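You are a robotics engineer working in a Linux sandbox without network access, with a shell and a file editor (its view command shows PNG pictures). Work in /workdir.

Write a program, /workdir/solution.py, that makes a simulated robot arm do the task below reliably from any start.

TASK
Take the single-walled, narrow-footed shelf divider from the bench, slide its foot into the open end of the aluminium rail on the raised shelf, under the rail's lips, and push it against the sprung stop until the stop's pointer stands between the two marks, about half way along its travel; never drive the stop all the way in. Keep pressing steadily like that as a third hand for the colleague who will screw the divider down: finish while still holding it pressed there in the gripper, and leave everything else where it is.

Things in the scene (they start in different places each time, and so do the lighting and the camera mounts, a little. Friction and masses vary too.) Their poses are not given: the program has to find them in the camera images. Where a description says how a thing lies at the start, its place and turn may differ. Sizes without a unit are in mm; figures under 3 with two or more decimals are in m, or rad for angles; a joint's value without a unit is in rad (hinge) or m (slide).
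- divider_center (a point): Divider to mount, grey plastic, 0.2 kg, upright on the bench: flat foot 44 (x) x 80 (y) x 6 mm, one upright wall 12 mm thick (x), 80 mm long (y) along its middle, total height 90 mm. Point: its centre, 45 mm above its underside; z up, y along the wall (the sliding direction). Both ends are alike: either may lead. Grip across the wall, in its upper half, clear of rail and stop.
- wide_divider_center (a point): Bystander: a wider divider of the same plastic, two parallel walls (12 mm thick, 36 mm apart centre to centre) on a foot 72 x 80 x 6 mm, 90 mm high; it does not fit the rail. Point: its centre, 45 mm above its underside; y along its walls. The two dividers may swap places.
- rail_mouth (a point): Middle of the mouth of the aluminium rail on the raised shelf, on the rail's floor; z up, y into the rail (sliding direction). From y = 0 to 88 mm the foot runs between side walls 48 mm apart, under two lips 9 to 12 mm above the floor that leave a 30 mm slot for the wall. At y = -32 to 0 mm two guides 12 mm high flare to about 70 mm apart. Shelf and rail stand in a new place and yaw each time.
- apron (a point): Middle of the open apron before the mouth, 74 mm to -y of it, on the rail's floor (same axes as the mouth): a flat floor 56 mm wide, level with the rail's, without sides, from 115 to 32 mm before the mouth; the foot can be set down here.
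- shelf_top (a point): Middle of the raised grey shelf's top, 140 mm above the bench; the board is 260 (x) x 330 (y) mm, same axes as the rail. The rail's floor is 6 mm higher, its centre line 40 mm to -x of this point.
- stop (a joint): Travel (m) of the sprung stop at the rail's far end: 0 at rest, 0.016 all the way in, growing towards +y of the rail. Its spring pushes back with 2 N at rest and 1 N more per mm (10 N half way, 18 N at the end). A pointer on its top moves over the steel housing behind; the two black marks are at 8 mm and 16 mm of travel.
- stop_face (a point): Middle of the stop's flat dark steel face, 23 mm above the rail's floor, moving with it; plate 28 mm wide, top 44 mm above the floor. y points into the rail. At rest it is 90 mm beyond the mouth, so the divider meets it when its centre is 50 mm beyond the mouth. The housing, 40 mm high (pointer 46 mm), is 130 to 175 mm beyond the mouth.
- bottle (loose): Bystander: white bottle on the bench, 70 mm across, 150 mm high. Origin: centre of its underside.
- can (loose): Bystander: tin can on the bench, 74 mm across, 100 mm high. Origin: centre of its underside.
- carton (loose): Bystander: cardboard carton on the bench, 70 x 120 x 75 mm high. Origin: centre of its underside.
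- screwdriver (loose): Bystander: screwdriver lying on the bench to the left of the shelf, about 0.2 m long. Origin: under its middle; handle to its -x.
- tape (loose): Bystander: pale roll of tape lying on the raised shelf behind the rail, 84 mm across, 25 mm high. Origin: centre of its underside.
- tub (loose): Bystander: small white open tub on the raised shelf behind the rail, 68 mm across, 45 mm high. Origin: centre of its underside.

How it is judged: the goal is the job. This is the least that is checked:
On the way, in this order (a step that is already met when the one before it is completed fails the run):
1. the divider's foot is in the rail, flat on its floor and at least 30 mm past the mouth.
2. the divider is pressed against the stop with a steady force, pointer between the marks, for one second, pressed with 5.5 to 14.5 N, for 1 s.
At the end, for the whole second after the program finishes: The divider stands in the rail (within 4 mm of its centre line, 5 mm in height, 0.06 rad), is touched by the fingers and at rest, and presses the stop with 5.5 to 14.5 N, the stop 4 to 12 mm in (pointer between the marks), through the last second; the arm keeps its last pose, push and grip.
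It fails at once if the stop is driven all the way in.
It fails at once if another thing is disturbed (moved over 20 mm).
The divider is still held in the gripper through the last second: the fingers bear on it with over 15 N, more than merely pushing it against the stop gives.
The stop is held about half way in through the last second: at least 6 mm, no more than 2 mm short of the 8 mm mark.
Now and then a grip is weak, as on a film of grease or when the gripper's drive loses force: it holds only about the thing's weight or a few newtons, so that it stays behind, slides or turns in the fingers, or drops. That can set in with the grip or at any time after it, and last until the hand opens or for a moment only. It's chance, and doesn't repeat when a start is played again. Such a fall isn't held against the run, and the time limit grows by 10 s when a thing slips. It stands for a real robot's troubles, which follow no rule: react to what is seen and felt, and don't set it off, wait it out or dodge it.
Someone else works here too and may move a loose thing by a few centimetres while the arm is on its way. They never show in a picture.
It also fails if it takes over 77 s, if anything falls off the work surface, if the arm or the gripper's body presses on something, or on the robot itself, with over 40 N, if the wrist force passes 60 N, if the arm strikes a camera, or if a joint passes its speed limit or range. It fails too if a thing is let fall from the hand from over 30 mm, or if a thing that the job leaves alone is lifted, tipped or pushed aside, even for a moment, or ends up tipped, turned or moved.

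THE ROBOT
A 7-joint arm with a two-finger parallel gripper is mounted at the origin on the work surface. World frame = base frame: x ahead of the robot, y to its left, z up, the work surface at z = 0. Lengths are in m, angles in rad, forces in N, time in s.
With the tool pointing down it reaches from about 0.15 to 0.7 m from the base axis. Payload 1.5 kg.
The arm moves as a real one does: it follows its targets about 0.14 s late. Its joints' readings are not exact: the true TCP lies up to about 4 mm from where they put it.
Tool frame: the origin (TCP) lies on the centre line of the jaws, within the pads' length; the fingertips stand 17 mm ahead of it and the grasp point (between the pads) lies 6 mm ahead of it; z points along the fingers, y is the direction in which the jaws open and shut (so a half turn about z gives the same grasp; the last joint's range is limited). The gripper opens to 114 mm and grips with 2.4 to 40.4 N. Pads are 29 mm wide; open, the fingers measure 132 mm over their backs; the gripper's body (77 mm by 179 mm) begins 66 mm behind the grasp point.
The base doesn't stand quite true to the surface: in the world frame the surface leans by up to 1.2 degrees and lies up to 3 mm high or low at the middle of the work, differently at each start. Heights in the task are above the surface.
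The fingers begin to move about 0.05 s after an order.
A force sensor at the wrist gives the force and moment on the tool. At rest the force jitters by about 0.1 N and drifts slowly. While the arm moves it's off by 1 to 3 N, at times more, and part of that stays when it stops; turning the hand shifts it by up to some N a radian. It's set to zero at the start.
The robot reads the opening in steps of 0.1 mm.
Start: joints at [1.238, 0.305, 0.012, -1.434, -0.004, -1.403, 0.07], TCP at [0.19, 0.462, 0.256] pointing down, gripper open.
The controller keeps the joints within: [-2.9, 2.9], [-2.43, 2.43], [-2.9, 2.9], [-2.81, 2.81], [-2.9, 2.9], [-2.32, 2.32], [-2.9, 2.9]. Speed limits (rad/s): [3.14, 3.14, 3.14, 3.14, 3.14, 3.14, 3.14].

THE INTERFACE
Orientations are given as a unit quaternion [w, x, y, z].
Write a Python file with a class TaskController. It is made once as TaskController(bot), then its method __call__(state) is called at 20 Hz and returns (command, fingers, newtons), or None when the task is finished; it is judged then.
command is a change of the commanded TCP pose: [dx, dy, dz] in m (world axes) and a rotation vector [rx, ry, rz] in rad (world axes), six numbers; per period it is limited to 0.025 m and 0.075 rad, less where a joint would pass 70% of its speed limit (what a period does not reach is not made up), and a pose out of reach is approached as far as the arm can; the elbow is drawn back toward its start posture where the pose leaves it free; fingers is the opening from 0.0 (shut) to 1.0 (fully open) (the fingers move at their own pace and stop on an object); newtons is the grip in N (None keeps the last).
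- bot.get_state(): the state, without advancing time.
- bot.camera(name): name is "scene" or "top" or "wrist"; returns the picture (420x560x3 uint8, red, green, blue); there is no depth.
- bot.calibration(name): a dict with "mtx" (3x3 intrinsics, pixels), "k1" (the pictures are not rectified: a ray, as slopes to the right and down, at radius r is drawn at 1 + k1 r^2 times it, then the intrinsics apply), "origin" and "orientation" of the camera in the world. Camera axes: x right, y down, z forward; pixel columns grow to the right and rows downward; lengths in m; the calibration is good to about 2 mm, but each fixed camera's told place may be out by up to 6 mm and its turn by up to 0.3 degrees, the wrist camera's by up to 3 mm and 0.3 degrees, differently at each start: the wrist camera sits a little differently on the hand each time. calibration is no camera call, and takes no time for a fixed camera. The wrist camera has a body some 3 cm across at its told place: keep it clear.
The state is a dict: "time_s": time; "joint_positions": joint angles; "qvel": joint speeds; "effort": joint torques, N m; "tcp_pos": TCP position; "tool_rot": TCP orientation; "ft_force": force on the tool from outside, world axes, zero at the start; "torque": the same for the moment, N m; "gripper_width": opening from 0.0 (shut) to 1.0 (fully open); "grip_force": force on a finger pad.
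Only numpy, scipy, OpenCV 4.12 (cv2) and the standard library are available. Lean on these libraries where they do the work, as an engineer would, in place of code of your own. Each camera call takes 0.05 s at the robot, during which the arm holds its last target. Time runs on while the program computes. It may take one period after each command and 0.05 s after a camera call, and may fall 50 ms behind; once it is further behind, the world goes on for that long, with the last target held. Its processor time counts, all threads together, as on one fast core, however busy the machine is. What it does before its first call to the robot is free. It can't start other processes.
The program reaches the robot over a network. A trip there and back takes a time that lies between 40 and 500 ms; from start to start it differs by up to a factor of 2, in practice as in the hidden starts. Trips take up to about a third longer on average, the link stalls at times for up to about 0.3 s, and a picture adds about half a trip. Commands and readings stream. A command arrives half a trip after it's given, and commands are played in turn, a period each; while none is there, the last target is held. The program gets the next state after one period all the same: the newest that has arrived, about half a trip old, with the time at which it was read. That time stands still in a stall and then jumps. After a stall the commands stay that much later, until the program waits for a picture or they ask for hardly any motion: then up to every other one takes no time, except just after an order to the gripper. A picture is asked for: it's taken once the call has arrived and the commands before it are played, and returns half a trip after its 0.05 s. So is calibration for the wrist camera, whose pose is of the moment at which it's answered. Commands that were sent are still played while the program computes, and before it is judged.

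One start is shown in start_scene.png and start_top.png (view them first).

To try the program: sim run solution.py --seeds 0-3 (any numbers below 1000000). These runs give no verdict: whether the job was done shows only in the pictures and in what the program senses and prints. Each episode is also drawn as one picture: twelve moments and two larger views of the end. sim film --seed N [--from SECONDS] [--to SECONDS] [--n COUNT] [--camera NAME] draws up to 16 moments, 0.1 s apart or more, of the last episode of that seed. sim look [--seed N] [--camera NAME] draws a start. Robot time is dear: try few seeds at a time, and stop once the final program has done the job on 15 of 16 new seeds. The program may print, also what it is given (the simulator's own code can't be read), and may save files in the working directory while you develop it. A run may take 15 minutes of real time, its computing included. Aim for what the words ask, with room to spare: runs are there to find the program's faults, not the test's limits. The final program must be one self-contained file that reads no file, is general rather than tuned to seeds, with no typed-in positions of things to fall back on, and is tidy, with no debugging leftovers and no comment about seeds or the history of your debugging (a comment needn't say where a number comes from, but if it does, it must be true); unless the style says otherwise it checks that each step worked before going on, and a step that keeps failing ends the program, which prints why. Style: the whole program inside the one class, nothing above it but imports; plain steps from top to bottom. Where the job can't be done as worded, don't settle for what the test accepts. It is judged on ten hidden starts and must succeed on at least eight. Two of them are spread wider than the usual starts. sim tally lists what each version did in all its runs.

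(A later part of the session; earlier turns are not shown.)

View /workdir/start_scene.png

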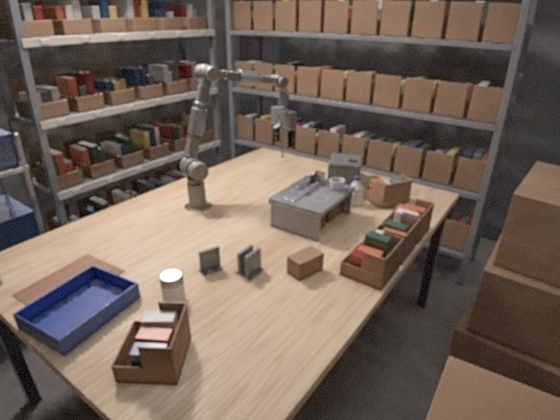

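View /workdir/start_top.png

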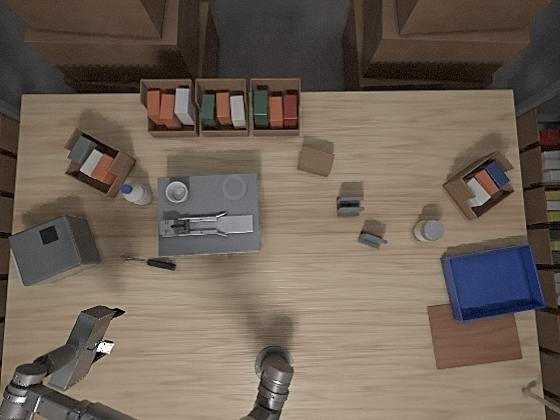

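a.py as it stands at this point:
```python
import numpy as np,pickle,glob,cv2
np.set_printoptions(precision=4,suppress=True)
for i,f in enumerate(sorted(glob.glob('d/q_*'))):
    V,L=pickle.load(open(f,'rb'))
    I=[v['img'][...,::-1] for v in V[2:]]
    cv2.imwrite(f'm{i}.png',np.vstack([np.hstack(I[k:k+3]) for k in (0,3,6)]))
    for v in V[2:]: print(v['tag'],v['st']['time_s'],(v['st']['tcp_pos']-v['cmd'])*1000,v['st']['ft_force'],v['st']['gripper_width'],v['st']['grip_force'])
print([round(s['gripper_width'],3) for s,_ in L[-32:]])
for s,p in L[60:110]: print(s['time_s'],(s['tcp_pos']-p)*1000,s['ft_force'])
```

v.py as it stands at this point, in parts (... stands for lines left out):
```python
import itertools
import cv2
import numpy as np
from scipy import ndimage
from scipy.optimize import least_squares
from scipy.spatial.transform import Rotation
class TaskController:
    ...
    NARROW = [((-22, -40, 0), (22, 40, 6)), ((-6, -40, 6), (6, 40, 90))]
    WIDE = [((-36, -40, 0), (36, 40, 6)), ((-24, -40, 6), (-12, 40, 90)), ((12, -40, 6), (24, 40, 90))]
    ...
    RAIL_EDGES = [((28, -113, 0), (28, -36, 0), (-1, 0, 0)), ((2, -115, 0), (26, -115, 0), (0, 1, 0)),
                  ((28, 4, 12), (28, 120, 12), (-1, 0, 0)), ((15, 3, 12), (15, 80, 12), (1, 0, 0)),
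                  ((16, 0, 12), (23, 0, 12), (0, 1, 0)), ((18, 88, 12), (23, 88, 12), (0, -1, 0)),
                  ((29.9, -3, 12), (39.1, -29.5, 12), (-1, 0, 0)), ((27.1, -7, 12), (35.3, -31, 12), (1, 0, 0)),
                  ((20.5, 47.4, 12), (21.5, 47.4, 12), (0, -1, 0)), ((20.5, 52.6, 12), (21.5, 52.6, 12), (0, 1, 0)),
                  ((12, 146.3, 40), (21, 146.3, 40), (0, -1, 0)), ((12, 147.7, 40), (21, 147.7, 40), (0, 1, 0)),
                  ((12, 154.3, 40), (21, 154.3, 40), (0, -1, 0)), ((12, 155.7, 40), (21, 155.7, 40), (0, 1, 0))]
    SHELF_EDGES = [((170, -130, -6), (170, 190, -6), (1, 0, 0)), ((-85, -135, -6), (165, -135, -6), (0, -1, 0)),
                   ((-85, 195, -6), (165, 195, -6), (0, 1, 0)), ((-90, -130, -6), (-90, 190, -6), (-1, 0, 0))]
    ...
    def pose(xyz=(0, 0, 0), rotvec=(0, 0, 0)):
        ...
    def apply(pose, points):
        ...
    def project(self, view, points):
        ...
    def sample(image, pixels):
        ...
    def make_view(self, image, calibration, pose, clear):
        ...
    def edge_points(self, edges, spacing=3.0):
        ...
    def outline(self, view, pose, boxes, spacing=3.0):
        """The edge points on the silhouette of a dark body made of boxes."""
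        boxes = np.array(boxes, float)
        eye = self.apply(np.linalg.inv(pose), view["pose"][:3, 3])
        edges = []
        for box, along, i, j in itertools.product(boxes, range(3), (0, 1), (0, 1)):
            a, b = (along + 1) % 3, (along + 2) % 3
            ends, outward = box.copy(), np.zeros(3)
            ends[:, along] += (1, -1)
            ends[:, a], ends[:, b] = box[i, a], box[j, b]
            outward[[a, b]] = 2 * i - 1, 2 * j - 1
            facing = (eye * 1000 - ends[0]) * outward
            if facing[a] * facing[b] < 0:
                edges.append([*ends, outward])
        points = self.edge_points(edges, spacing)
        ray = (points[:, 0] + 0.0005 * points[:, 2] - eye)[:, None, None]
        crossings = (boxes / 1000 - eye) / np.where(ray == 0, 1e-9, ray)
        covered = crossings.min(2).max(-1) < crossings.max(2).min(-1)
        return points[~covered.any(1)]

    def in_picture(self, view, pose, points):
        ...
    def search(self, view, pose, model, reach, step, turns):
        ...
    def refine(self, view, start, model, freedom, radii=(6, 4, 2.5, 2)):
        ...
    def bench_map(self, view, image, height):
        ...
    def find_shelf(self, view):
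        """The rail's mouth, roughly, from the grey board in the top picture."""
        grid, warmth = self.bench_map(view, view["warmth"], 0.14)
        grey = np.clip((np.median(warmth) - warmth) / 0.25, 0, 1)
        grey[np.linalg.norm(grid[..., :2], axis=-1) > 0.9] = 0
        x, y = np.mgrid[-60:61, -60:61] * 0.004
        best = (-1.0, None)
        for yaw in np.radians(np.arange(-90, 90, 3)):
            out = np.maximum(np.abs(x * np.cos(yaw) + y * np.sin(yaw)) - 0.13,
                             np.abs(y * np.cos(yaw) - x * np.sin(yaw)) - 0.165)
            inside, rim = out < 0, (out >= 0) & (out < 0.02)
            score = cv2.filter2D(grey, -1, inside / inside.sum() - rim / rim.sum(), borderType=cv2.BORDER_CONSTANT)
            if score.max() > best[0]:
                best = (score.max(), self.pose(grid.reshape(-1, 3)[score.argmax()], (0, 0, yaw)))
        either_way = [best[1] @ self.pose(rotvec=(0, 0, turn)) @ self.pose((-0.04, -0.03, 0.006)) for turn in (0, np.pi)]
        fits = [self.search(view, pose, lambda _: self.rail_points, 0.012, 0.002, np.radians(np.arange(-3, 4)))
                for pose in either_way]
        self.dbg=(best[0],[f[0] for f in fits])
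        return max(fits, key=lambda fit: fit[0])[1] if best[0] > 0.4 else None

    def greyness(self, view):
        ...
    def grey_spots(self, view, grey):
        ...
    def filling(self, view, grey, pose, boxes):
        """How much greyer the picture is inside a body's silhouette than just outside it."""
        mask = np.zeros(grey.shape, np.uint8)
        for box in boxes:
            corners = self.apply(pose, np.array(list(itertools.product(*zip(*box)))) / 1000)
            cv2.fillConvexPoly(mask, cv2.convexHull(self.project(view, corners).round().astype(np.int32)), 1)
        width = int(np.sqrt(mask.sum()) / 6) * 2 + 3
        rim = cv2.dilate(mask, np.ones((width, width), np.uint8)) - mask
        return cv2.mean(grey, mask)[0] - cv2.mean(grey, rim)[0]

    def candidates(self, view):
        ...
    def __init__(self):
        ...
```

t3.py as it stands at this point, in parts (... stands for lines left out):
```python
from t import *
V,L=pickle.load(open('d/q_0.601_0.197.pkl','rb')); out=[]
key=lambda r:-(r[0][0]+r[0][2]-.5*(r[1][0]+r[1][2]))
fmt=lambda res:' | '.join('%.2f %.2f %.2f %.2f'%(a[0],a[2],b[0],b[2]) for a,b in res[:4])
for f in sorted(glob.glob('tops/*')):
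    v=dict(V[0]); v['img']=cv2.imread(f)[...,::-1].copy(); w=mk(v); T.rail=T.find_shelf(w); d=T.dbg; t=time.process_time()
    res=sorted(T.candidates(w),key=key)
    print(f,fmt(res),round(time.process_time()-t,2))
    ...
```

```bash
cd /workdir; cat > solution.py <<'E'
import itertools

import cv2
import numpy as np
from scipy import ndimage
from scipy.optimize import least_squares
from scipy.spatial.transform import Rotation


class TaskController:
    """Slides the narrow divider into the rail and holds it against the sprung stop.

    The steps are generators that yield one command a period; run() lists them in order.
    Poses are 4x4 matrices in m. The rail's frame is at its mouth, a divider's under its middle.
    """

    # Shapes, in mm. A box is (low corner, high corner).
    NARROW = [((-22, -40, 0), (22, 40, 6)), ((-6, -40, 6), (6, 40, 90))]
    WIDE = [((-36, -40, 0), (36, 40, 6)), ((-24, -40, 6), (-12, 40, 90)), ((12, -40, 6), (24, 40, 90))]
    # An edge is (from, to, towards its brighter side). Those of rail and pointer are mirrored in x.
    RAIL_EDGES = [
        ((28, -113, 0), (28, -36, 0), (-1, 0, 0)), ((2, -115, 0), (26, -115, 0), (0, 1, 0)),  # apron
        ((30.1, -3, 12), (39.3, -29.5, 12), (-1, 0, 0)), ((27.1, -7, 12), (35.3, -31, 12), (1, 0, 0)),  # guide
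        ((28, 4, 12), (28, 120, 12), (-1, 0, 0)), ((15, 3, 12), (15, 80, 12), (1, 0, 0)),  # wall and lip
        ((16, 0, 12), (23, 0, 12), (0, 1, 0)), ((18, 88, 12), (23, 88, 12), (0, -1, 0)),  # ends of the lip
        ((20.5, 47.4, 12), (21.5, 47.4, 12), (0, -1, 0)), ((20.5, 52.6, 12), (21.5, 52.6, 12), (0, 1, 0)),  # screw
        ((12, 146.3, 40), (21, 146.3, 40), (0, -1, 0)), ((12, 147.7, 40), (21, 147.7, 40), (0, 1, 0)),  # marks
        ((12, 154.3, 40), (21, 154.3, 40), (0, -1, 0)), ((12, 155.7, 40), (21, 155.7, 40), (0, 1, 0))]
    SHELF_EDGES = [((170, -130, -6), (170, 190, -6), (1, 0, 0)), ((-90, -130, -6), (-90, 190, -6), (-1, 0, 0)),
                   ((-85, -135, -6), (165, -135, -6), (0, -1, 0)), ((-85, 195, -6), (165, 195, -6), (0, 1, 0))]
    POINTER_EDGES = [((0.7, 138.3, 46), (4.3, 134.7, 46), (1, 1, 0))]

    RAIL_HEIGHT = 0.146
    SET_DOWN_Y = -0.076  # the divider's middle on the apron
    MEETS_STOP_Y = 0.050  # the divider's middle as it meets the stop
    TRAVEL = 0.0093  # just past the half-way mark, so that the pointer is between the marks
    GRIP_N = 40.0
    FULL_OPENING = 0.114
    PERIOD = 0.05

    class Failed(Exception):
        """A step that cannot be done."""

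    def __init__(self, bot):
        self.bot = bot
        self.steps = self.run()
        self.opening = self.FULL_OPENING
        self.jaw_offset = 0.0  # how far to the side the wrist camera sees the middle of the jaws
        self.rail_points = self.mirrored(self.edge_points(self.RAIL_EDGES))
        self.shelf_points = np.vstack([self.rail_points, self.edge_points(self.SHELF_EDGES)])
        self.pointer_points = self.mirrored(self.edge_points(self.POINTER_EDGES, 0.5))

    def __call__(self, state):
        self.state = state
        try:
            command = next(self.steps, None)
        except self.Failed as reason:
            print(f"Gave up: {reason}.")
            return None
        return None if command is None else (command, self.opening / self.FULL_OPENING, self.GRIP_N)

    # ------------------------------------------------------------------ the job

    def run(self):
        self.aim = self.hand()
        self.lens = self.bot.calibration("wrist")
        self.mount = np.linalg.inv(self.aim) @ self.told_pose(self.lens["origin"], self.lens["orientation"])
        top = self.look_from_top()
        self.rail = self.find_shelf(top)
        guesses = self.guess_dividers(top)
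        yield from self.measure_rail()
        for _ in range(4):
            divider = yield from self.find_divider(guesses)
            if (yield from self.pick_up(divider)) and (yield from self.set_on_apron()):
                break
            yield from self.withdraw()
            guesses = [divider] + self.guess_dividers(self.look_from_top())
        else:
            raise self.Failed("could not bring the divider to the apron")
        for _ in range(5):
            if (yield from self.grip_on_rail()) and (yield from self.slide_in()) and (yield from self.press_stop()):
                return
            yield from self.back_off()
        raise self.Failed("could not slide the divider in and hold it against the stop")

    def measure_rail(self):
        """Place and lean of the rail, from a wrist picture of the whole shelf."""
        for height in (0.22, 0.19, 0.25):
            yield from self.move(self.within_reach(self.rail @ self.hand_at(height, y=0.035)))
            view = yield from self.look()
            model = lambda _: self.shelf_points
            _, rail = self.search(view, self.rail, model, 0.026, 0.002, np.radians(np.arange(-3, 4)))
            rail, share = self.refine(view, rail, model, (0.01, 0.01, 0.01, 0.02, 0.02, 0.05))
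            if share > 0.6:
                self.rail = rail
                return
        raise self.Failed("the wrist camera does not make out the rail")

    def find_divider(self, guesses):
        """Look at the likely places in turn until the wrist camera shows the narrow divider."""
        self.opening = 0.06
        for guess in guesses[:4]:
            yield from self.move(self.within_reach(self.handy(guess) @ self.hand_at(0.235)))
            divider = self.spot_divider((yield from self.look()))
            if divider is not None:
                return divider
        raise self.Failed("the narrow divider is not to be seen standing on the bench")

    def pick_up(self, divider):
        """Grip the wall and raise the divider, making sure that it comes along."""
        self.opening = 0.046
        for _ in range(4):
            yield from self.move(self.handy(divider) @ self.hand_at(0.122))
            view = yield from self.look()
            seen = self.track_divider(view, divider, 0.012)
            if seen is None:
                seen = self.spot_divider(view)
            if seen is None:
                return self.setback("the divider is no longer under the hand")
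            shift, divider = np.linalg.norm(seen[:2, 3] - divider[:2, 3]), self.handy(seen)
            if shift < 0.008:
                break
        else:
            return self.setback("the divider does not stay in one place")
        height = 0.084 if self.hand_overhangs_shelf(divider) else 0.066
        yield from self.move(divider @ self.hand_at(0.112))
        if not (yield from self.move(divider @ self.hand_at(height), speed=0.04, guard=8)):
            return self.setback("the fingers met something on the way down")
        if self.track_divider((yield from self.look()), divider, 0.004) is None:
            return self.setback("the divider is not between the fingers")
        if not (yield from self.grip(height)):
            return False
        gripped_at = self.aim
        for rise in (0.015, self.rail[2, 3] + 0.03 - divider[2, 3]):
            yield from self.move(self.shifted(gripped_at, (0, 0, rise)), speed=0.12, carrying=True)
            slip = self.check_hold((yield from self.look()))
            if slip > 0.006:
                yield from self.put_back(gripped_at)
                return self.setback("the divider slipped as it was lifted")
        return True

    def put_back(self, gripped_at):
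        """Lower a slipping divider until it stands on the bench again."""
        if self.holding():
            foot = (gripped_at @ self.in_hand)[2, 3] - (gripped_at @ self.as_gripped)[2, 3]
            clear = min(self.aim[2, 3], gripped_at[2, 3] - foot + 0.01)
            yield from self.move(self.shifted(self.aim, (0, 0, clear - self.aim[2, 3])), speed=0.1, guard=6)
            yield from self.touch_down(clear - gripped_at[2, 3])

    def set_on_apron(self):
        """Carry the divider over the apron and lower it until it stands there."""
        for gap in (0.03, 0.005):
            goal = self.rail @ self.pose((0, self.SET_DOWN_Y, gap)) @ np.linalg.inv(self.in_hand)
            yield from self.move(goal, speed=0.15, guard=12, carrying=True)
            view = yield from self.look()
            self.track_rail(view)
            self.check_hold(view)
            if not self.holding():
                break
        else:
            yield from self.touch_down(0.018)
        yield from self.open_hand()
        view = yield from self.look()
        self.track_rail(view)
        self.divider = self.track_divider(view, self.rail @ self.pose((0, self.SET_DOWN_Y, 0)), 0.02, 2e-4)
        return self.divider is not None or self.setback("the divider is not standing on the apron")

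    def grip_on_rail(self):
        """Take a fresh, low grip on the divider as it stands flat on the rail's floor."""
        height = 0.06
        goal = self.divider @ self.hand_at(height)
        yield from self.move(goal, speed=0.05, guard=10)
        yield from self.look()
        self.tare = yield from self.mean_force()
        return (yield from self.grip(height))

    def slide_in(self):
        """Line the foot up with the rail, then slide it under the lips to just short of the stop."""
        for goal_y in (-0.05, self.MEETS_STOP_Y - 0.006):
            if not (yield from self.locate_held_divider()):
                return False
            start_y = self.on_rail()[1]
            if start_y < -0.042:
                aside = self.rail[:3, 0] * -self.on_rail()[0]
                along = self.rail[:3, :3].T @ self.divider[:3, 1]
                turn = self.pose(rotvec=(0, 0, np.arctan2(along[0], along[1])))
                yield from self.move(self.shifted(self.aim, aside) @ np.linalg.inv(turn))
            if goal_y > start_y and not (yield from self.push(goal_y - start_y, speed=0.035, limit=8)):
                return self.setback("the foot jams on its way in")
        if not (yield from self.locate_held_divider()):
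            return False
        return self.on_rail()[1] > 0.03 or self.setback("the foot is not far enough into the rail")

    def press_stop(self):
        """Push until the pointer is between the marks, and see that it stays there."""
        remaining = self.MEETS_STOP_Y + self.TRAVEL - self.on_rail()[1] - 0.002
        for _ in range(7):
            if not (yield from self.push(remaining, speed=0.01, limit=17)):
                return self.setback("the stop pushes back too hard")
            travel = yield from self.read_stop()
            if travel is not None and abs(travel - self.TRAVEL) < 0.0008:
                before = yield from self.mean_force()
                yield from self.wait(0.9)
                travel = yield from self.read_stop()
                after = yield from self.mean_force()
                force = (self.tare - after) @ self.rail[:3, 1]
                steady = abs((after - before) @ self.rail[:3, 1]) < 1.0 and self.firm()
                if travel is not None and abs(travel - self.TRAVEL) < 0.0011 and steady and 5.5 < force < 17:
                    print(f"Holding the stop {travel * 1000:.1f} mm in; the wrist feels {force:.1f} N.")
                    return True
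            if travel is None:
                return False
            remaining = np.clip(self.TRAVEL - travel, -0.005, 0.005)
        return self.setback("the pointer does not settle between the marks")

    def back_off(self):
        """Take the load off the stop or a jam, let go, and see where the divider stands."""
        where = (np.linalg.inv(self.rail) @ self.hand() @ self.in_hand)[1, 3]
        retreat = np.clip(where - self.SET_DOWN_Y, 0, 0.014)
        yield from self.move(self.shifted(self.aim, -retreat * self.rail[:3, 1]), speed=0.03, guard=25)
        yield from self.open_hand()
        view = yield from self.look()
        self.track_rail(view)
        guess = self.rail @ self.pose((0, min(where - retreat, self.MEETS_STOP_Y) - 0.008, 0))
        self.divider = self.track_divider(view, guess, 0.024, 2e-4)
        if self.divider is None:
            raise self.Failed("the divider is no longer standing on the rail's floor")

    def withdraw(self):
        """Let go and rise clear of everything."""
        yield from self.open_hand()
        yield from self.move(self.shifted(self.aim, (0, 0, max(0.02, 0.28 - self.aim[2, 3]))), speed=0.15)

    def setback(self, reason):
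        print(f"{self.state['time_s']:.1f} s: {reason}.")
        return False

    # ------------------------------------------------------------------ checks

    def holding(self):
        return 0.008 < self.state["gripper_width"] * self.FULL_OPENING < 0.017

    def firm(self):
        return self.holding() and self.state["grip_force"] > 0.6 * self.GRIP_N

    def check_hold(self, view):
        """Measure the divider in the hand. Gives how far its foot has moved since it was gripped."""
        if not self.holding():
            return np.inf
        model = lambda pose: self.outline(view, pose, self.NARROW)
        freedom = (0.003, 0.01, 0.01, 0.1, 0.005, 0.01)
        pose, share = self.refine(view, self.aim @ self.in_hand, model, freedom)
        if share < 0.65:
            trials = []
            for drop, pitch in itertools.product(np.arange(0, 0.036, 0.004), np.arange(-0.3, 0.31, 0.05)):
                start = self.aim @ self.pose((0, 0, drop), (0, pitch, 0)) @ self.as_gripped
                trials.append(self.search(view, start, model, 0.004, 0.002, [0]))
            _, start = max(trials, key=lambda trial: trial[0])
            pose, share = max((pose, share), self.refine(view, start, model, freedom), key=lambda fit: fit[1])
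        if share < 0.45:
            return np.inf
        self.in_hand = np.linalg.inv(self.aim) @ pose
        return np.linalg.norm((self.in_hand - self.as_gripped)[[0, 2], 3])

    def locate_held_divider(self):
        """Rail and divider from one picture, so that the errors of arm and camera cancel."""
        self.view = yield from self.look()
        self.track_rail(self.view)
        if not self.firm() or self.check_hold(self.view) > 0.004:
            return self.setback("the divider has slipped in the fingers")
        self.divider = self.aim @ self.in_hand
        return True

    def read_stop(self):
        """The stop's travel by its pointer, or None if the grip has given way."""
        if not (yield from self.locate_held_divider()):
            return None
        by_divider = max(self.on_rail()[1] - self.MEETS_STOP_Y, 0)
        model = lambda _: self.pointer_points
        trials = [self.search(self.view, self.rail @ self.pose((0, y, 0)), model, 0, 1, [0])
                  for y in by_divider + np.arange(-0.003, 0.0031, 0.0003)]
        _, start = max(trials, key=lambda trial: trial[0])
        pointer, share = self.refine(self.view, start, model, (5e-4, 0.002, 0, 0, 0, 0), (2.5, 2))
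        return (np.linalg.inv(self.rail) @ pointer)[1, 3] if share > 0.5 else by_divider

    def on_rail(self):
        return (np.linalg.inv(self.rail) @ self.divider)[:3, 3]

    def hand_overhangs_shelf(self, divider):
        """Whether the gripper's body, with a margin, would be over the shelf when it grips this divider."""
        body = [(x, y, 0) for x in np.linspace(-0.1, 0.1, 9) for y in np.linspace(-0.05, 0.05, 5)]
        return self.over_shelf(self.apply(divider, body), 0).any()

    def over_shelf(self, points, margin):
        local = self.apply(np.linalg.inv(self.rail), points)[..., :2] - (0.04, 0.03)
        return (np.abs(local) < np.add((0.13, 0.165), margin)).all(-1)

    # ------------------------------------------------------------------ motion

    def wait(self, seconds):
        for _ in range(round(seconds / self.PERIOD)):
            yield np.zeros(6)

    def mean_force(self):
        forces = []
        for command in self.wait(0.2):
            yield command
            forces.append(self.state["ft_force"])
        return np.mean(forces, axis=0)

    def ramp(self, seconds):
        """Smooth progress from 0 to 1, a value a period."""
        u = np.linspace(0, 1, int(np.ceil(seconds / self.PERIOD)) + 1)[1:]
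        return u ** 3 * (10 - 15 * u + 6 * u ** 2)

    def move(self, goal, speed=0.22, guard=25, carrying=False):
        """Go straight to a pose. Stops short, giving False, on a force over the guard or a lost load."""
        start, force = self.aim, self.state["ft_force"]
        shift = goal[:3, 3] - start[:3, 3]
        turn = self.heading(goal) - self.heading(start)
        turned = Rotation.from_rotvec((0, 0, turn)) * Rotation.from_matrix(start[:3, :3])
        lean = (Rotation.from_matrix(goal[:3, :3]) * turned.inv()).as_rotvec()
        distance = np.linalg.norm(shift)
        seconds = max(distance / speed, (abs(turn) + np.linalg.norm(lean)) / 0.7, 0.3 + 2 * np.sqrt(distance))
        for u in self.ramp(seconds):
            if np.linalg.norm(self.state["ft_force"] - force) > guard or (carrying and not self.holding()):
                return False
            pose = self.pose(rotvec=u * lean) @ self.pose(rotvec=(0, 0, u * turn)) @ start
            pose[:3, 3] = start[:3, 3] + u * shift
            yield self.step_to(pose)
        return True

    def step_to(self, pose):
        turn = Rotation.from_matrix(pose[:3, :3] @ self.aim[:3, :3].T).as_rotvec()
        command, self.aim = np.r_[pose[:3, 3] - self.aim[:3, 3], turn], pose
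        return command

    def touch_down(self, depth):
        """Creep down until the surface takes the load, at most by depth."""
        force = yield from self.mean_force()
        for _ in range(int(depth / 0.0004)):
            if self.state["ft_force"][2] - force[2] > 4:
                return
            yield self.step_to(self.shifted(self.aim, (0, 0, -0.0004)))

    def push(self, distance, speed, limit):
        """Move along the rail, giving way to its sides and bearing lightly on its floor."""
        axes = self.rail[:3, :3]
        for advance in np.diff(self.ramp(0.4 + abs(distance) / speed), prepend=0) * distance:
            side, ahead, up = (self.state["ft_force"] - self.tare) @ axes
            if -ahead > limit and distance > 0:
                return False
            give = 3e-5 * np.clip([side - np.clip(side, -2, 2), up - np.clip(up, 0, 3)], -8, 8)
            yield self.step_to(self.shifted(self.aim, axes @ (give[0], advance, give[1])))
        return True

    def open_hand(self):
        self.opening = 0.036
        for command in self.wait(2.0):
            yield command
            if self.state["gripper_width"] * self.FULL_OPENING > 0.032:
                break

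    def grip(self, height):
        """Close on the wall at this height above the foot, and see how the divider sits."""
        self.opening = 0.0
        self.in_hand = self.as_gripped = np.linalg.inv(self.hand_at(height))
        for command in self.wait(2.0):
            yield command
            if self.firm():
                break
        else:
            return self.setback("the fingers have no firm hold on the wall")
        if self.check_hold((yield from self.look())) > 0.012:
            return self.setback("the divider does not sit in the fingers as it should")
        self.as_gripped = self.in_hand
        self.jaw_offset = self.apply(self.in_hand, (0, 0, height))[1]
        return True

    # ---------------------------------------------------------------- geometry

    @staticmethod
    def pose(xyz=(0, 0, 0), rotvec=(0, 0, 0)):
        matrix = np.eye(4)
        matrix[:3, :3], matrix[:3, 3] = Rotation.from_rotvec(rotvec).as_matrix(), xyz
        return matrix

    @staticmethod
    def apply(pose, points):
        return np.asarray(points) @ pose[:3, :3].T + pose[:3, 3]

    @staticmethod
    def shifted(pose, shift):
        moved = pose.copy()
        moved[:3, 3] += shift
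        return moved

    def told_pose(self, position, quaternion):
        return self.pose(position, Rotation.from_quat(np.roll(quaternion, -1)).as_rotvec())

    def hand(self):
        return self.told_pose(self.state["tcp_pos"], self.state["tool_rot"])

    def hand_at(self, height, y=0.0):
        """The hand pointing down with its grasp point at this height, jaws across x, camera towards +y."""
        return np.array([[0, 1, 0, -self.jaw_offset], [1, 0, 0, y], [0, 0, -1, height + 0.006], [0, 0, 0, 1]])

    @staticmethod
    def wrist_turn(hand):
        """The hand's yaw from the outward direction, which is about what the last joint has to turn."""
        return np.angle(complex(*hand[:2, 0]) / complex(*hand[:2, 3]))

    def heading(self, hand):
        return np.arctan2(hand[1, 3], hand[0, 3]) + self.wrist_turn(hand)

    def handy(self, divider):
        """Of the divider's two like ends, the one to lead that asks for less turning of the hand."""
        ends = [divider, divider @ self.pose(rotvec=(0, 0, np.pi))]
        turns = [self.wrist_turn(end @ self.hand_at(0)) for end in ends]
        costs = [abs(turn - self.wrist_turn(self.aim)) + 10 * (abs(turn) > 2.5) for turn in turns]
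        return ends[int(np.argmin(costs))]

    def within_reach(self, hand):
        """A high viewpoint, drawn in towards the base if the arm would be at full stretch."""
        excess = max(0.0, 1 - 0.62 / np.linalg.norm(hand[:2, 3]))
        return self.shifted(hand, -excess * hand[:3, 3] * (1, 1, 0))

    def on_bench(self, xy):
        """An upright pose on the bench, which lies parallel to the rail's floor."""
        up = self.rail[:3, 2]
        bench = self.rail[:3, 3] - self.RAIL_HEIGHT * up
        pose = self.rail.copy()
        pose[:3, 3] = *xy, bench[2] - up[:2] @ (xy - bench[:2]) / up[2]
        return pose

    # ------------------------------------------------------------------ seeing

    def look(self):
        """A wrist picture, taken once the arm is still. The aim is reset to where the hand is."""
        yield from self.wait(0.3)
        for _ in range(4):
            image = self.bot.camera("wrist")
            self.state = self.bot.get_state()
            if np.abs(self.state["qvel"]).max() < 0.025:
                break
            yield from self.wait(0.15)
        self.aim = self.hand()
        view = self.make_view(image, self.lens, self.aim @ self.mount)
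        view["clear"][378:] = 0
        gap = self.state["gripper_width"] * self.FULL_OPENING / 2
        section = [(gap - 0.004, 0.019), (gap + 0.013, 0.019), (gap - 0.004, -0.06), (gap + 0.035, -0.06)]
        for side in (-1, 1):
            finger = [(x, side * y, z) for x in (-0.019, 0.019) for y, z in section]
            self.fill(view["clear"], self.project(view, self.apply(self.aim, finger)), 0)
        return view

    def look_from_top(self):
        lens = self.bot.calibration("top")
        return self.make_view(self.bot.camera("top"), lens, self.told_pose(lens["origin"], lens["orientation"]))

    def find_shelf(self, view):
        """The rail's mouth, roughly, from the grey board in the top picture."""
        grid, warmth = self.bench_map(view, view["warmth"], 0.14)
        grey = np.clip((np.median(warmth) - warmth) / 0.25, 0, 1)
        grey[np.linalg.norm(grid[..., :2], axis=-1) > 0.9] = 0
        x, y = np.mgrid[-60:61, -60:61] * 0.004
        boards = []
        for yaw in np.radians(np.arange(-90, 90, 3)):
            out = np.maximum(np.abs(x * np.cos(yaw) + y * np.sin(yaw)) - 0.13,
                             np.abs(y * np.cos(yaw) - x * np.sin(yaw)) - 0.165)
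            inside, rim = out < 0, (out >= 0) & (out < 0.02)
            score = cv2.filter2D(grey, -1, inside / inside.sum() - rim / rim.sum(), borderType=cv2.BORDER_CONSTANT)
            boards.append((score.max(), self.pose(grid.reshape(-1, 3)[score.argmax()], (0, 0, yaw))))
        score, board = max(boards, key=lambda trial: trial[0])
        if score < 0.35:
            raise self.Failed("the top camera does not show the shelf")
        rails = [self.search(view, board @ self.pose(rotvec=(0, 0, turn)) @ self.pose((-0.04, -0.03, 0.006)),
                             lambda _: self.rail_points, 0.012, 0.002, np.radians(np.arange(-3, 4)))
                 for turn in (0, np.pi)]
        return max(rails, key=lambda trial: trial[0])[1]

    def guess_dividers(self, view):
        """Poses at which the top picture may show the narrow divider, the likeliest first."""
        grey, guesses = self.greyness(view), []
        for place in self.grey_spots(view, grey):
            (narrow, pose), (wide, _) = (self.match_body(view, grey, place, boxes) for boxes in (self.NARROW, self.WIDE))
            guesses.append((narrow - 0.35 * wide, pose))
        return [pose for _, pose in sorted(guesses, key=lambda guess: -guess[0])]

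    def match_body(self, view, grey, place, boxes):
        score, pose = self.search(view, place, lambda p: self.outline(view, p, boxes, 6), 0.024, 0.003,
                                  np.radians(np.arange(0, 180, 10)))
        return score + 1.5 * self.filling(view, grey, pose, boxes), pose

    def spot_divider(self, view):
        """The narrow divider anywhere on the bench in a wrist picture, or None."""
        grey, fits = self.greyness(view), []
        for place in self.grey_spots(view, grey)[:4]:
            scores = []
            for boxes in (self.NARROW, self.WIDE):
                _, start = self.match_body(view, grey, place, boxes)
                pose, share = self.refine(view, start, lambda p: self.outline(view, p, boxes),
                                          (0.01, 0.01, 0.004, 0.005, 0.005, 0.1))
                scores.append((share + self.filling(view, grey, pose, boxes), share, pose))
            (narrow, share, pose), (wide, _, _) = scores
            if share > 0.65 and narrow > max(wide, 1.15):
                fits.append((narrow, pose))
        return max(fits, key=lambda fit: fit[0])[1] if fits else None

    def track_divider(self, view, guess, reach, height_doubt=0.003):
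        """The standing divider near where it is expected, or None."""
        model = lambda pose: self.outline(view, pose, self.NARROW)
        _, start = self.search(view, guess, model, reach, 0.001, np.radians(np.arange(-8, 9, 2)))
        pose, share = self.refine(view, start, model, (0.005, 0.005, height_doubt, 0.003, 0.003, 0.05))
        return pose if share > 0.6 else None

    def track_rail(self, view):
        """Bring the rail's pose up to date from a close picture, if that shows it well."""
        model = lambda _: self.rail_points
        _, start = self.search(view, self.rail, model, 0.004, 0.0005, [0])
        rail, share = self.refine(view, start, model, (0.003, 0.003, 0.001, 0.001, 0.001, 0.01), (4, 2.5, 2))
        if share > 0.5:
            self.rail = rail

    # ----------------------------------------------------------- picture tools

    def make_view(self, image, lens, pose):
        """What the model fits need of a picture. Red parts grey from wood best; warmth is red over blue."""
        red = image[..., 0].astype(np.float32)
        soft = np.log(cv2.GaussianBlur(red, (0, 0), 1.0) + 15)
        colour = np.log(cv2.GaussianBlur(image.astype(np.float32), (0, 0), 0.7) + 4)
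        return {"pose": pose, "mtx": lens["mtx"], "k1": lens["k1"], "red": red,
                "clear": np.pad(np.ones_like(red)[4:-4, 4:-4], 4),
                "warmth": colour[..., 0] - colour[..., 2], "slope": np.dstack(np.gradient(soft)[::-1])}

    def project(self, view, points):
        local = (points - view["pose"][:3, 3]) @ view["pose"][:3, :3]
        ray = local[..., :2] / np.maximum(local[..., 2:], 0.01)
        ray = ray * (1 + view["k1"] * np.minimum((ray ** 2).sum(-1, keepdims=True), 1.5))
        return ray * np.diag(view["mtx"])[:2] + view["mtx"][:2, 2]

    @staticmethod
    def sample(image, pixels):
        return ndimage.map_coordinates(image, [pixels[..., 1], pixels[..., 0]], order=1, mode="nearest")

    @staticmethod
    def fill(mask, pixels, value):
        cv2.fillConvexPoly(mask, cv2.convexHull(pixels.round().astype(np.int32)), value)

    def bench_map(self, view, image, height):
        """A picture redrawn on a level plane before the robot, 4 mm to a cell."""
        grid = np.stack(np.meshgrid(np.arange(0, 0.9, 0.004), np.arange(-0.75, 0.75, 0.004), [height],
                                    indexing="ij"), -1)[:, :, 0]
        return grid, cv2.remap(image, self.project(view, grid).astype(np.float32), None, cv2.INTER_LINEAR)

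    @staticmethod
    def greyness(view):
        """Per pixel, from 0 to 1: darker and greyer than the wood of the bench."""
        warmth, red = view["warmth"], view["red"]
        wood = (view["clear"] > 0) & (warmth > 0.2) & (warmth < 0.6)
        if not wood.any():
            return np.zeros_like(red)
        dark = np.clip((0.95 - red / np.median(red[wood])) / 0.3, 0, 1)
        return dark * np.clip((np.median(warmth[wood]) + 0.1 - warmth) / 0.25, 0, 1) * view["clear"]

    def grey_spots(self, view, grey):
        """Poses on the bench, clear of the shelf, where a grey thing of a divider's size may be."""
        grid, strength = self.bench_map(view, grey, 0.03)
        strength[self.over_shelf(grid, 0.015)] = 0
        strength = cv2.GaussianBlur(strength, (0, 0), 5) - cv2.GaussianBlur(strength, (0, 0), 14)
        radius = np.linalg.norm(grid[..., :2], axis=-1)
        peaks = (strength == ndimage.maximum_filter(strength, 11)) & (strength > 0.08)
        peaks &= (radius > 0.17) & (radius < 0.8)
        return [self.on_bench(xy) for xy in grid[peaks][np.argsort(-strength[peaks])[:8], :2]]

    def filling(self, view, grey, pose, boxes):
        """How much greyer the picture is inside a body's silhouette than just outside it."""
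        mask = np.zeros(grey.shape, np.uint8)
        for box in boxes:
            corners = np.array(list(itertools.product(*zip(*box)))) / 1000
            self.fill(mask, self.project(view, self.apply(pose, corners)), 1)
        width = int(np.sqrt(mask.sum()) / 6) * 2 + 3
        rim = cv2.dilate(mask, np.ones((width, width), np.uint8)) - mask
        return cv2.mean(grey, mask)[0] - cv2.mean(grey, rim)[0]

    @staticmethod
    def edge_points(edges, spacing=3.0, sight=(0, 0, 0)):
        """Rows of (point in m, edge direction, brighter side), evenly spaced as seen along sight."""
        rows = []
        for start, end, bright in np.array(edges, float):
            span = end - start
            count = int(np.clip(np.sqrt(max(span @ span - (span @ sight) ** 2, 0)) / spacing, 2, 30))
            points = np.linspace(start, end, count) / 1000
            rows.append(np.stack(np.broadcast_arrays(points, span / np.linalg.norm(span), bright), 1))
        return np.vstack(rows)

    @staticmethod
    def mirrored(points):
        return np.vstack([points, points * (-1, 1, 1)])

    def outline(self, view, pose, boxes, spacing=2.0):
        """The edge points on the silhouette of a dark body made of boxes."""
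        boxes = np.array(boxes, float)
        eye = self.apply(np.linalg.inv(pose), view["pose"][:3, 3])
        edges = []
        for box, along, i, j in itertools.product(boxes, range(3), (0, 1), (0, 1)):
            a, b = (along + 1) % 3, (along + 2) % 3
            ends, outward = box.copy(), np.zeros(3)
            ends[:, along] += (1, -1)
            ends[:, a], ends[:, b] = box[i, a], box[j, b]
            outward[[a, b]] = 2 * i - 1, 2 * j - 1
            facing = (eye * 1000 - ends[0]) * outward
            if facing[a] * facing[b] < 0:
                edges.append([*ends, outward])
        points = self.edge_points(edges, spacing, eye / np.linalg.norm(eye))
        ray = (points[:, 0] + 0.0005 * points[:, 2] - eye)[:, None, None]
        crossings = (boxes / 1000 - eye) / np.where(ray == 0, 1e-9, ray)
        covered = crossings.min(2).max(-1) < crossings.max(2).min(-1)
        return points[~covered.any(1)]

    def in_picture(self, view, pose, points):
        """Pixels of edge points and their normals towards the brighter side."""
        pixels, ahead, aside = (self.project(view, self.apply(pose, points[:, 0] + 1e-4 * step))
                                for step in (0, points[:, 1], points[:, 2]))
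        normals = (ahead - pixels)[:, ::-1] * (1, -1)
        normals *= np.sign((normals * (aside - pixels)).sum(1, keepdims=True))
        return pixels, normals / (np.linalg.norm(normals, axis=1, keepdims=True) + 1e-12)

    def search(self, view, pose, model, reach, step, turns):
        """Slide a model over the level plane and turn it about its z. Gives the best edge score and pose."""
        axis = np.arange(-reach, reach + step / 2, step)
        shifts = np.array(list(itertools.product(axis, axis, [0])))
        trials = []
        for turn in turns:
            trial = pose @ self.pose(rotvec=(0, 0, turn))
            points = model(trial)
            pixels, normals = self.in_picture(view, trial, points)
            world = self.apply(trial, points[:, 0])
            rates = np.stack([self.project(view, world + 0.001 * e) - pixels for e in np.eye(3)]) * 1000
            moved = (pixels + np.tensordot(shifts, rates, 1)).astype(np.float32)
            seen = cv2.remap(view["clear"], moved, None, cv2.INTER_NEAREST)
            slope = cv2.remap(view["slope"], moved, None, cv2.INTER_LINEAR)
            across = slope[..., 0] * normals[:, 0] + slope[..., 1] * normals[:, 1]
            along = slope[..., 0] * normals[:, 1] - slope[..., 1] * normals[:, 0]
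            scores = (np.tanh((across - np.abs(along)).clip(0) / 0.04) * seen).mean(1)
            trials.append((scores.max(), self.shifted(trial, shifts[scores.argmax()])))
        return max(trials, key=lambda trial: trial[0])

    def refine(self, view, start, model, freedom, radii=(8, 6, 4, 2.5, 2)):
        """Pull a model onto the picture's edges. Gives its pose and the share of its edges that were found.

        freedom is how far the start may be out along (m) and about (rad) its own axes;
        radii are how far, in pixels, each round looks for the edges.
        """
        change = np.zeros(6)
        moved = lambda c: start @ self.pose(*np.split(c * freedom, 2))
        for radius in radii:
            points = model(moved(change))
            pixels, normals = self.in_picture(view, moved(change), points)
            seen = self.sample(view["clear"], pixels) > 0
            if seen.sum() < 10:
                return start, 0.0
            points, pixels, normals = points[seen, 0], pixels[seen], normals[seen]
            found, weight = self.nearest_edges(view, pixels, normals, radius)
            miss = lambda c: ((self.project(view, self.apply(moved(c), points)) - found) * normals).sum(1)
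            cost = lambda c: np.r_[weight * np.arctan(miss(c) * 4 / radius) * radius / 2, c]
            change = least_squares(cost, change, max_nfev=8).x
        return moved(change), np.mean((np.abs(miss(change)) < 1.2) & (weight > 0.4))

    def nearest_edges(self, view, pixels, normals, radius):
        """Along each normal, the nearby pixel where the picture brightens most, and a weight for it."""
        offsets = np.arange(-radius - 2, radius + 2.1, 0.25)
        profile = self.sample(view["red"], pixels[:, None] + offsets[:, None] * normals[:, None])
        rise = ndimage.gaussian_filter1d(profile, 2.5, order=1) * 4 / (profile.mean(1, keepdims=True) + 15)
        is_peak = rise == ndimage.maximum_filter1d(rise, 5)
        peak = (rise * is_peak * np.exp(-0.5 * (offsets / radius) ** 2)).argmax(1)
        return pixels + offsets[peak, None] * normals, np.clip(rise[np.arange(len(peak)), peak] / 0.05, 0, 1)
E
cat > devtail.py <<'E'


import pickle, time
np.set_printoptions(precision=1,suppress=True,linewidth=200)
Base=TaskController
def six(P): return np.r_[P[:3,3]*1000,np.degrees(Rotation.from_matrix(P[:3,:3]).as_euler('xyz'))]
class TaskController(Base):
    def __init__(s,bot):
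        super().__init__(bot); s.L=[]; s.V=[]; s.name=None; s.T=[]
    def p(s,*a): s.T.append('%5.2f '%s.state['time_s']+' '.join(str(x) for x in a))
    def __call__(s,st):
        try: r=super().__call__(st)
        except Exception:
            import traceback; print(traceback.format_exc()); r=None
        s.L.append((st,s.aim.copy(),s.opening))
        if s.name is None: s.name='%03d_%03d'%(abs(s.rail[0,3])*1000,abs(s.rail[1,3])*1000); print('log',s.name)
        if r is None or len(s.L)%60==0:
            pickle.dump((s.V,s.L,s.mount),open('d/r_%s.pkl'%s.name,'wb')); open('d/r_%s.txt'%s.name,'w').write('\n'.join(s.T)+'\n')
        return r
    def make_view(s,image,lens,pose):
        v=super().make_view(image,lens,pose); s.V.append(dict(img=image,lens=lens,pose=pose,st=s.state,clear=v['clear'],fits=[],rail=getattr(s,'rail',None))); return v
    def look(s):
        aim=s.aim; v=yield from super().look(); s.V[-1]['clear']=v['clear'].astype('u1')
        s.p('look',len(s.V)-1,six(s.aim),'err',(s.aim-aim)[:3,3]*1000,'F',s.state['ft_force'],'w %.1f g %.1f q7 %.2f qv %.3f'%(s.state['gripper_width']*114,s.state['grip_force'],s.state['joint_positions'][6],abs(s.state['qvel']).max())); return v
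    def refine(s,view,start,model,*a):
        import sys
        p,q=super().refine(view,start,model,*a); who=sys._getframe(1).f_code.co_name
        s.V[-1]['fits'].append((who,s.project(view,s.apply(p,model(p)[:,0])),q))
        s.p('    ',who,'%.2f'%q,'world' if 'rail' in who else 'onrail',six(p if 'rail' in who else np.linalg.inv(s.rail)@p), six(np.linalg.inv(s.aim@s.pose(rotvec=np.array([1,1,0])*np.pi/2**.5))@p) if who=='check_hold' else ''); return p,q
    def setback(s,r): s.p('SETBACK',r); return super().setback(r)
E
cat > show.py <<'E'
import pickle,sys,cv2,numpy as np
V,L,_=pickle.load(open('d/r_%s.pkl'%sys.argv[1],'rb'))
idx=[int(a) for a in sys.argv[2:]] or range(1,len(V)); out=[]
for i in idx:
    v=V[i]; I=v['img'][...,::-1].copy(); cs,_=cv2.findContours(v['clear'].astype('u1'),1,2); cv2.drawContours(I,cs,-1,(255,0,0),1)
    for who,px,q in v['fits']:
        for p in px: cv2.circle(I,tuple(np.round(p).astype(int).tolist()),0,(0,255,0) if q>.6 else (0,0,255),-1)
    cv2.putText(I,'%d %.1fs'%(i,v['st']['time_s']),(5,20),0,.6,(0,255,255),2); out.append(I if len(idx)<10 else I[:,120:480])
n=3 if len(idx)<10 else 5
while len(out)%n: out.append(out[0]*0)
cv2.imwrite('m.png',np.vstack([np.hstack(out[k:k+n]) for k in range(0,len(out),n)]))
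E
cat > t3.py <<'E'
import pickle,glob,time
from solution import *
T=TaskController(None); V,L=pickle.load(open('d/q_0.601_0.197.pkl','rb')); v=V[0]; P=np.eye(4);P[:3,:3]=v['R'];P[:3,3]=v['t']
for f in sorted(glob.glob('tops/*')):
    w=T.make_view(cv2.imread(f)[...,::-1].copy(),dict(mtx=v['K'],k1=v['k1']),P); T.rail=T.find_shelf(w)
    print(f,[g[:2,3].round(2).tolist() for g in T.guess_dividers(w)[:3]])
E
python3 t3.py; cat solution.py devtail.py > dev.py; sim run dev.py --seeds 1; cat d/r_*.txt
```

```text
tops/1.png [[0.42, -0.32], [0.55, -0.33], [0.41, 0.66]]
tops/10.png [[0.37, -0.32], [0.39, 0.42], [0.57, -0.23]]
tops/11.png [[0.4, -0.22], [0.4, 0.35], [0.59, -0.32]]
tops/12.png [[0.48, -0.18], [0.37, 0.37], [0.42, -0.3]]
tops/13.png [[0.48, -0.32], [0.35, -0.26], [0.07, 0.72]]
tops/14.png [[0.36, -0.21], [0.41, 0.43], [0.34, -0.63]]
tops/15.png [[0.52, -0.19], [0.4, 0.34], [0.59, -0.33]]
tops/16.png [[0.59, -0.32], [0.38, -0.28], [0.15, -0.68]]
tops/17.png [[0.76, 0.1], [0.44, -0.26], [0.57, -0.3]]
tops/18.png [[0.41, -0.21], [0.42, 0.34], [0.64, -0.28]]
tops/19.png [[0.38, -0.25], [0.57, -0.32], [0.22, 0.64]]
tops/2.png [[0.61, -0.31], [0.42, -0.26], [0.3, -0.61]]
tops/20.png [[0.61, -0.29], [0.37, 0.41], [0.17, -0.65]]
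tops/21.png [[0.64, -0.26], [0.41, -0.27], [0.33, -0.63]]
tops/22.png [[0.45, -0.27], [0.58, -0.36], [0.6, 0.48]]
tops/23.png [[0.62, -0.22], [0.44, -0.28], [0.25, 0.6]]
tops/24.png [[0.46, -0.26], [0.38, -0.35], [0.6, 0.46]]
tops/25.png [[0.44, -0.29], [0.37, 0.4], [0.37, -0.65]]
tops/26.png [[0.37, -0.22], [0.44, 0.43], [0.58, -0.29]]
tops/27.png [[0.53, -0.26], [0.4, 0.35], [0.4, -0.25]]
tops/28.png [[0.56, -0.3], [0.43, -0.32], [0.31, -0.66]]
tops/29.png [[0.43, -0.25], [0.62, -0.34], [0.32, -0.67]]
tops/3.png [[0.45, -0.22], [0.45, 0.34], [0.55, -0.3]]
tops/30.png [[0.59, -0.23], [0.32, 0.39], [0.43, -0.29]]
tops/31.png [[0.36, -0.39], [0.35, 0.4], [0.53, -0.28]]
tops/32.png [[0.52, -0.34], [0.1, 0.73], [0.64, -0.34]]
tops/33.png [[0.42, -0.28], [0.46, 0.4], [0.62, -0.38]]
tops/34.png [[0.36, -0.29], [0.58, -0.34], [0.44, 0.66]]
tops/35.png [[0.15, -0.7], [0.34, -0.29], [0.16, 0.68]]
tops/36.png [[0.65, -0.27], [0.53, 0.39], [0.41, -0.22]]
tops/37.png [[0.6, -0.37], [0.4, 0.65], [0.39, -0.35]]
tops/38.png [[0.43, -0.19], [0.38, 0.34], [0.54, -0.33]]
tops/39.png [[0.4, -0.4], [0.38, 0.36], [0.42, 0.66]]
tops/4.png [[0.37, -0.3], [0.2, 0.65], [0.59, -0.24]]
tops/5.png [[0.5, -0.35], [0.41, -0.23], [0.35, 0.41]]
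tops/6.png [[0.43, 0.43], [0.34, -0.23], [0.14, -0.67]]
seed 1: ran (49.86 s, 1.89 s of it while the program computed)
  peaks (forces smoothed over 0.04 s; joint_speed as a share of its limit): {'wrist_N': 6.79, 'joint_speed': 0.42}
  printed:
    log 571_160
    29.1 s: the divider has slipped in the fingers.
    33.2 s: the divider has slipped in the fingers.
    37.2 s: the divider has slipped in the fingers.
    46.9 s: the divider has slipped in the fingers.
    Gave up: the divider is no longer standing on the rail's floor.
seed 1 drawn, picture: /workdir/pics/film_6_1.png
1 run
 3.77 look 1 [566.6 194.6 374.1 179.8  -0.2 102.9] err [3.4 0.1 2.1] F [ 1.3  1.6 -0.1] w 114.0 g 0.0 q7 -1.39 qv 0.017
 3.77      measure_rail 0.97 world [572.5 148.1 145.3  -0.1   1.2  13.7] 
 8.02 look 2 [ 415.1 -320.5  240.9 -180.    -0.    22.9] err [ 0.1 -0.5 -0.1] F [-2.  -0.6  0.2] w 60.1 g 0.0 q7 -1.06 qv 0.024
 8.02      spot_divider 0.93 onrail [-267.1 -418.6 -152.1    0.1   -0.2  103. ] 
 8.02      spot_divider 0.51 onrail [-258.7 -435.3 -148.5    0.7    0.1   12.8] 
 8.02      spot_divider 0.72 onrail [-136.  -465.8 -151.2    0.1    0.4  160.7] 
 8.02      spot_divider 0.60 onrail [-118.4 -467.4 -145.3   -0.1   -0.    70.7] 
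 8.02      spot_divider 0.49 onrail [-249.2 -610.8 -146.     0.    -0.   102.7] 
 8.02      spot_divider 0.49 onrail [-239.9 -626.  -145.8   -0.    -0.    51.5] 
10.11 look 3 [ 412.2 -322.3  126.9 -179.5    1.3   26.7] err [-0.1  0.1 -0.4] F [-1.9 -0.5  0.3] w 46.0 g 0.0 q7 -1.09 qv 0.021
10.11      track_divider 0.90 onrail [-266.4 -418.5 -150.7    0.    -0.3  103.1] 
12.29 look 4 [ 411.7 -322.4   72.8 -179.5    1.2   26.8] err [ 0.  -0.   0.1] F [-1.7 -0.6  0.2] w 46.0 g 0.0 q7 -1.08 qv 0.010
12.29      track_divider 0.93 onrail [-266.  -419.  -150.4   -0.     0.1  -76.7] 
13.32 look 5 [ 412.  -322.6   72.4 -179.6    1.2   26.3] err [ 0.3 -0.2 -0.5] F [-1.3 -1.2  1. ] w 11.8 g 40.0 q7 -1.06 qv 0.008
13.32      check_hold 0.98 onrail [-266.3 -416.5 -149.3   -0.8    0.5  -77.8] [ -2.3   0.2 -70.2  -0.8   0.3  -0.3]
14.35 look 6 [ 411.2 -322.1   87.9 -179.5    1.2   26.8] err [-0.8  0.5  0.5] F [-1.8 -0.6 -2.2] w 11.8 g 40.0 q7 -1.07 qv 0.006
14.35      check_hold 0.83 onrail [-268.1 -415.6 -132.8   -2.7    0.5  -77.8] [ -2.6  -0.5 -69.2  -2.7   0.2  -0.9]
16.18 look 7 [ 412.5 -322.9  246.9 -179.6    1.2   26.3] err [ 0.4 -0.3 -0.1] F [-2.  -0.6 -2.3] w 11.8 g 40.0 q7 -1.05 qv 0.007
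16.18      check_hold 1.00 onrail [-270.1 -417.4   24.7   -2.7    0.6  -77.8] [ -2.3  -0.4 -70.7  -2.7   0.4  -0.4]
20.74 look 8 [ 595.    72.4  246.4 -179.2   -2.7  104. ] err [ 0.  -0.   0.3] F [ 1.2  1.3 -2.4] w 11.8 g 40.0 q7 -1.58 qv 0.018
20.74      track_rail 0.92 world [570.3 149.6 145.3  -0.1   1.2  14.1] 
20.74      check_hold 0.90 onrail [  1.4 -78.2  32.9  -0.7  -0.2  -0.3] [ -2.2  -0.4 -68.2  -3.5   0.2  -0.3]
22.51 look 9 [ 592.1   73.1  217.4 -178.9   -3.4  104.3] err [-0.9 -0.1 -1. ] F [ 1.2  1.3 -2.3] w 11.8 g 40.0 q7 -1.61 qv 0.020
22.51      track_rail 1.00 world [570.1 149.7 144.8  -0.1   1.2  14.1] 
22.51      check_hold 0.71 onrail [ -0.8 -75.8   3.1   1.9   0.2   0.2] [ -2.2  -0.3 -69.6  -1.6   0.3  -0.1]
24.38 look 10 [ 592.7   73.1  211.9 -179.    -3.4  104.4] err [0.5 0.  0.4] F [ 1.2  1.4 -0.2] w 36.1 g 0.0 q7 -1.63 qv 0.012
24.38      track_rail 0.92 world [570.  149.9 144.9  -0.    1.2  14. ] 
24.38      track_divider 0.81 onrail [  2.2 -77.5   0.2  -0.   -0.1   0.8] 
25.43 look 11 [ 594.4   76.   211.8 -178.9    0.1  104.8] err [ 0.3 -0.1  0.7] F [1.1 1.7 0.2] w 36.1 g 0.0 q7 -1.60 qv 0.011
26.51 look 12 [ 594.2   76.   211.3 -178.9    0.1  104.7] err [-0.2 -0.  -0.5] F [1.4 1.6 0.9] w 11.8 g 40.0 q7 -1.61 qv 0.008
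26.51      check_hold 0.80 onrail [  2.2 -77.4   4.   -1.2  -0.4   0.4] [ -2.1   0.2 -62.4  -1.2  -0.3  -0.2]
26.98 look 13 [ 594.2   76.   211.3 -178.9    0.   104.8] err [0. 0. 0.] F [1.4 1.5 0.2] w 11.8 g 40.0 q7 -1.61 qv 0.006
26.98      track_rail 0.95 world [570.2 150.3 144.2  -0.    1.2  14.1] 
26.98      check_hold 0.84 onrail [  1.9 -77.8   4.6  -1.4  -0.3   0.4] [ -2.1   0.2 -62.5  -1.4  -0.2  -0.3]
29.12 look 14 [ 585.5  103.1  211.4 -178.9    0.   104.4] err [-0.2  0.5  0.1] F [1.5 1.2 1. ] w 11.8 g 40.0 q7 -1.56 qv 0.006
29.12      track_rail 0.97 world [570.8 149.9 145.4  -0.    1.2  14. ] 
29.12      check_hold 0.67 onrail [ -0.5 -49.5  -0.4  -0.8   0.   -0. ] [ -2.2  -0.5 -66.4  -0.8   0.1  -0.5]
29.12 SETBACK the divider has slipped in the fingers
30.59 look 15 [ 589.3   89.3  211.6 -179.     0.1  104.4] err [ 0.5 -0.2  0.2] F [1.4 1.5 0.1] w 36.1 g 0.0 q7 -1.59 qv 0.010
30.59      track_rail 0.95 world [570.4 149.9 145.4  -0.    1.2  13.9] 
30.59      track_divider 0.80 onrail [ -1.1 -64.5   0.   -0.    0.3   0.4] 
31.60 look 16 [ 588.8   88.4  211.4 -178.5    0.1  104.4] err [-0.   0.3  0. ] F [ 1.2  1.5 -0.1] w 36.1 g 0.0 q7 -1.59 qv 0.005
32.73 look 17 [ 588.9   87.7  211.4 -178.5    0.   104.4] err [ 0.1 -0.7 -0. ] F [0.9 1.8 0.1] w 11.9 g 10.6 q7 -1.59 qv 0.001
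32.73      check_hold 0.82 onrail [ -0.8 -64.8  -0.2  -1.    0.4   0.2] [ -2.1   0.1 -66.2  -1.    0.   -0.2]
33.21 look 18 [ 589.    87.4  211.4 -178.5    0.1  104.6] err [ 0.1 -0.2  0. ] F [0.9 1.6 0.2] w 11.9 g 10.6 q7 -1.59 qv 0.021
33.21      track_rail 0.98 world [570.5 149.9 145.1  -0.    1.2  14. ] 
33.21 SETBACK the divider has slipped in the fingers
34.64 look 19 [ 591.5   76.9  211.4 -178.5    0.1  104.3] err [-0.1  0.   0. ] F [1.3 1.4 0.3] w 36.1 g 0.0 q7 -1.61 qv 0.004
34.64      track_rail 0.90 world [570.4 149.6 144.9  -0.    1.2  13.9] 
34.64      track_divider 0.90 onrail [  0.4 -74.6  -0.1  -0.1   0.1   0.4] 
35.64 look 20 [ 592.9   78.6  211.2 -178.8    0.   104.3] err [0.8 0.4 0.5] F [1.3 1.4 0.2] w 36.1 g 0.0 q7 -1.61 qv 0.011
36.72 look 21 [ 592.1   78.5  210.4 -178.7    0.   104.3] err [-0.8 -0.1 -0.8] F [0.9 1.4 0.3] w 11.9 g 8.5 q7 -1.61 qv 0.001
36.72      check_hold 0.89 onrail [  0.5 -74.6  -0.4  -0.9   0.2   0.3] [ -2.   -0.3 -65.9  -0.8   0.   -0.1]
37.19 look 22 [ 592.1   78.5  210.4 -178.7    0.   104.3] err [0. 0. 0.] F [1.  1.5 0.4] w 11.9 g 8.5 q7 -1.61 qv 0.001
37.19      track_rail 0.99 world [570.3 149.9 145.    0.    1.1  13.9] 
37.19 SETBACK the divider has slipped in the fingers
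38.48 look 23 [ 592.2   77.5  210.4 -178.7    0.   104.3] err [-0.2  0.1 -0. ] F [1.4 1.4 0.2] w 36.1 g 0.0 q7 -1.61 qv 0.002
38.48      track_rail 0.91 world [570.4 149.6 145.4   0.    1.1  13.9] 
38.48      track_divider 0.92 onrail [  0.5 -74.5  -0.1  -0.    0.1   0.3] 
39.48 look 24 [ 592.3   77.9  211.5 -178.8    0.   104.2] err [ 0.3 -0.5  0.3] F [1.3 1.6 0. ] w 36.1 g 0.0 q7 -1.60 qv 0.004
40.54 look 25 [ 592.1   78.5  211.6 -178.8    0.   104.3] err [-0.2  0.7  0.1] F [ 1.1  1.6 -0. ] w 11.8 g 40.0 q7 -1.60 qv 0.001
40.54      check_hold 0.93 onrail [  0.5 -74.6  -0.4  -0.9   0.2   0.2] [ -2.1  -0.3 -66.7  -0.9   0.1  -0.2]
41.02 look 26 [ 592.1   78.5  211.6 -178.8    0.   104.3] err [ 0. -0. -0.] F [1.  1.8 0.1] w 11.8 g 40.0 q7 -1.60 qv 0.001
41.02      track_rail 0.98 world [570.3 150.1 144.6   0.    1.1  14. ] 
41.02      check_hold 0.93 onrail [  0.4 -75.1   0.1  -1.    0.2   0.1] [ -2.1  -0.3 -67.   -1.    0.2  -0.2]
42.99 look 27 [ 585.8  102.4  211.7 -178.8    0.   104.1] err [ 0.1 -0.4  0. ] F [1.2 0.7 0.9] w 11.8 g 40.0 q7 -1.56 qv 0.001
42.99      track_rail 0.97 world [570.7 149.9 145.5   0.    1.1  14. ] 
42.99      check_hold 0.68 onrail [ -0.3 -50.2  -0.6  -1.7   0.2  -0. ] [ -2.   -0.4 -66.9  -1.6   0.1  -0.2]
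46.92 look 28 [ 562.9  194.6  211.3 -178.8   -0.   104.2] err [-0.4  0.7 -0.1] F [1.  1.1 1.8] w 11.9 g 17.2 q7 -1.40 qv 0.003
46.92      track_rail 0.91 world [572.4 149.5 145.4   0.    1.1  13.8] 
46.92 SETBACK the divider has slipped in the fingers
48.34 look 29 [ 566.7  180.7  210.2 -178.7    0.   104.2] err [ 0.5 -0.4 -1.1] F [1.3 1.1 0.3] w 36.1 g 0.0 q7 -1.43 qv 0.006
48.34      track_rail 0.79 world [572.1 149.3 145.8   0.    1.1  13.8] 
48.34      track_divider 0.60 onrail [ 7.1 46.7  0.2  0.   0.5 -0.3]
```

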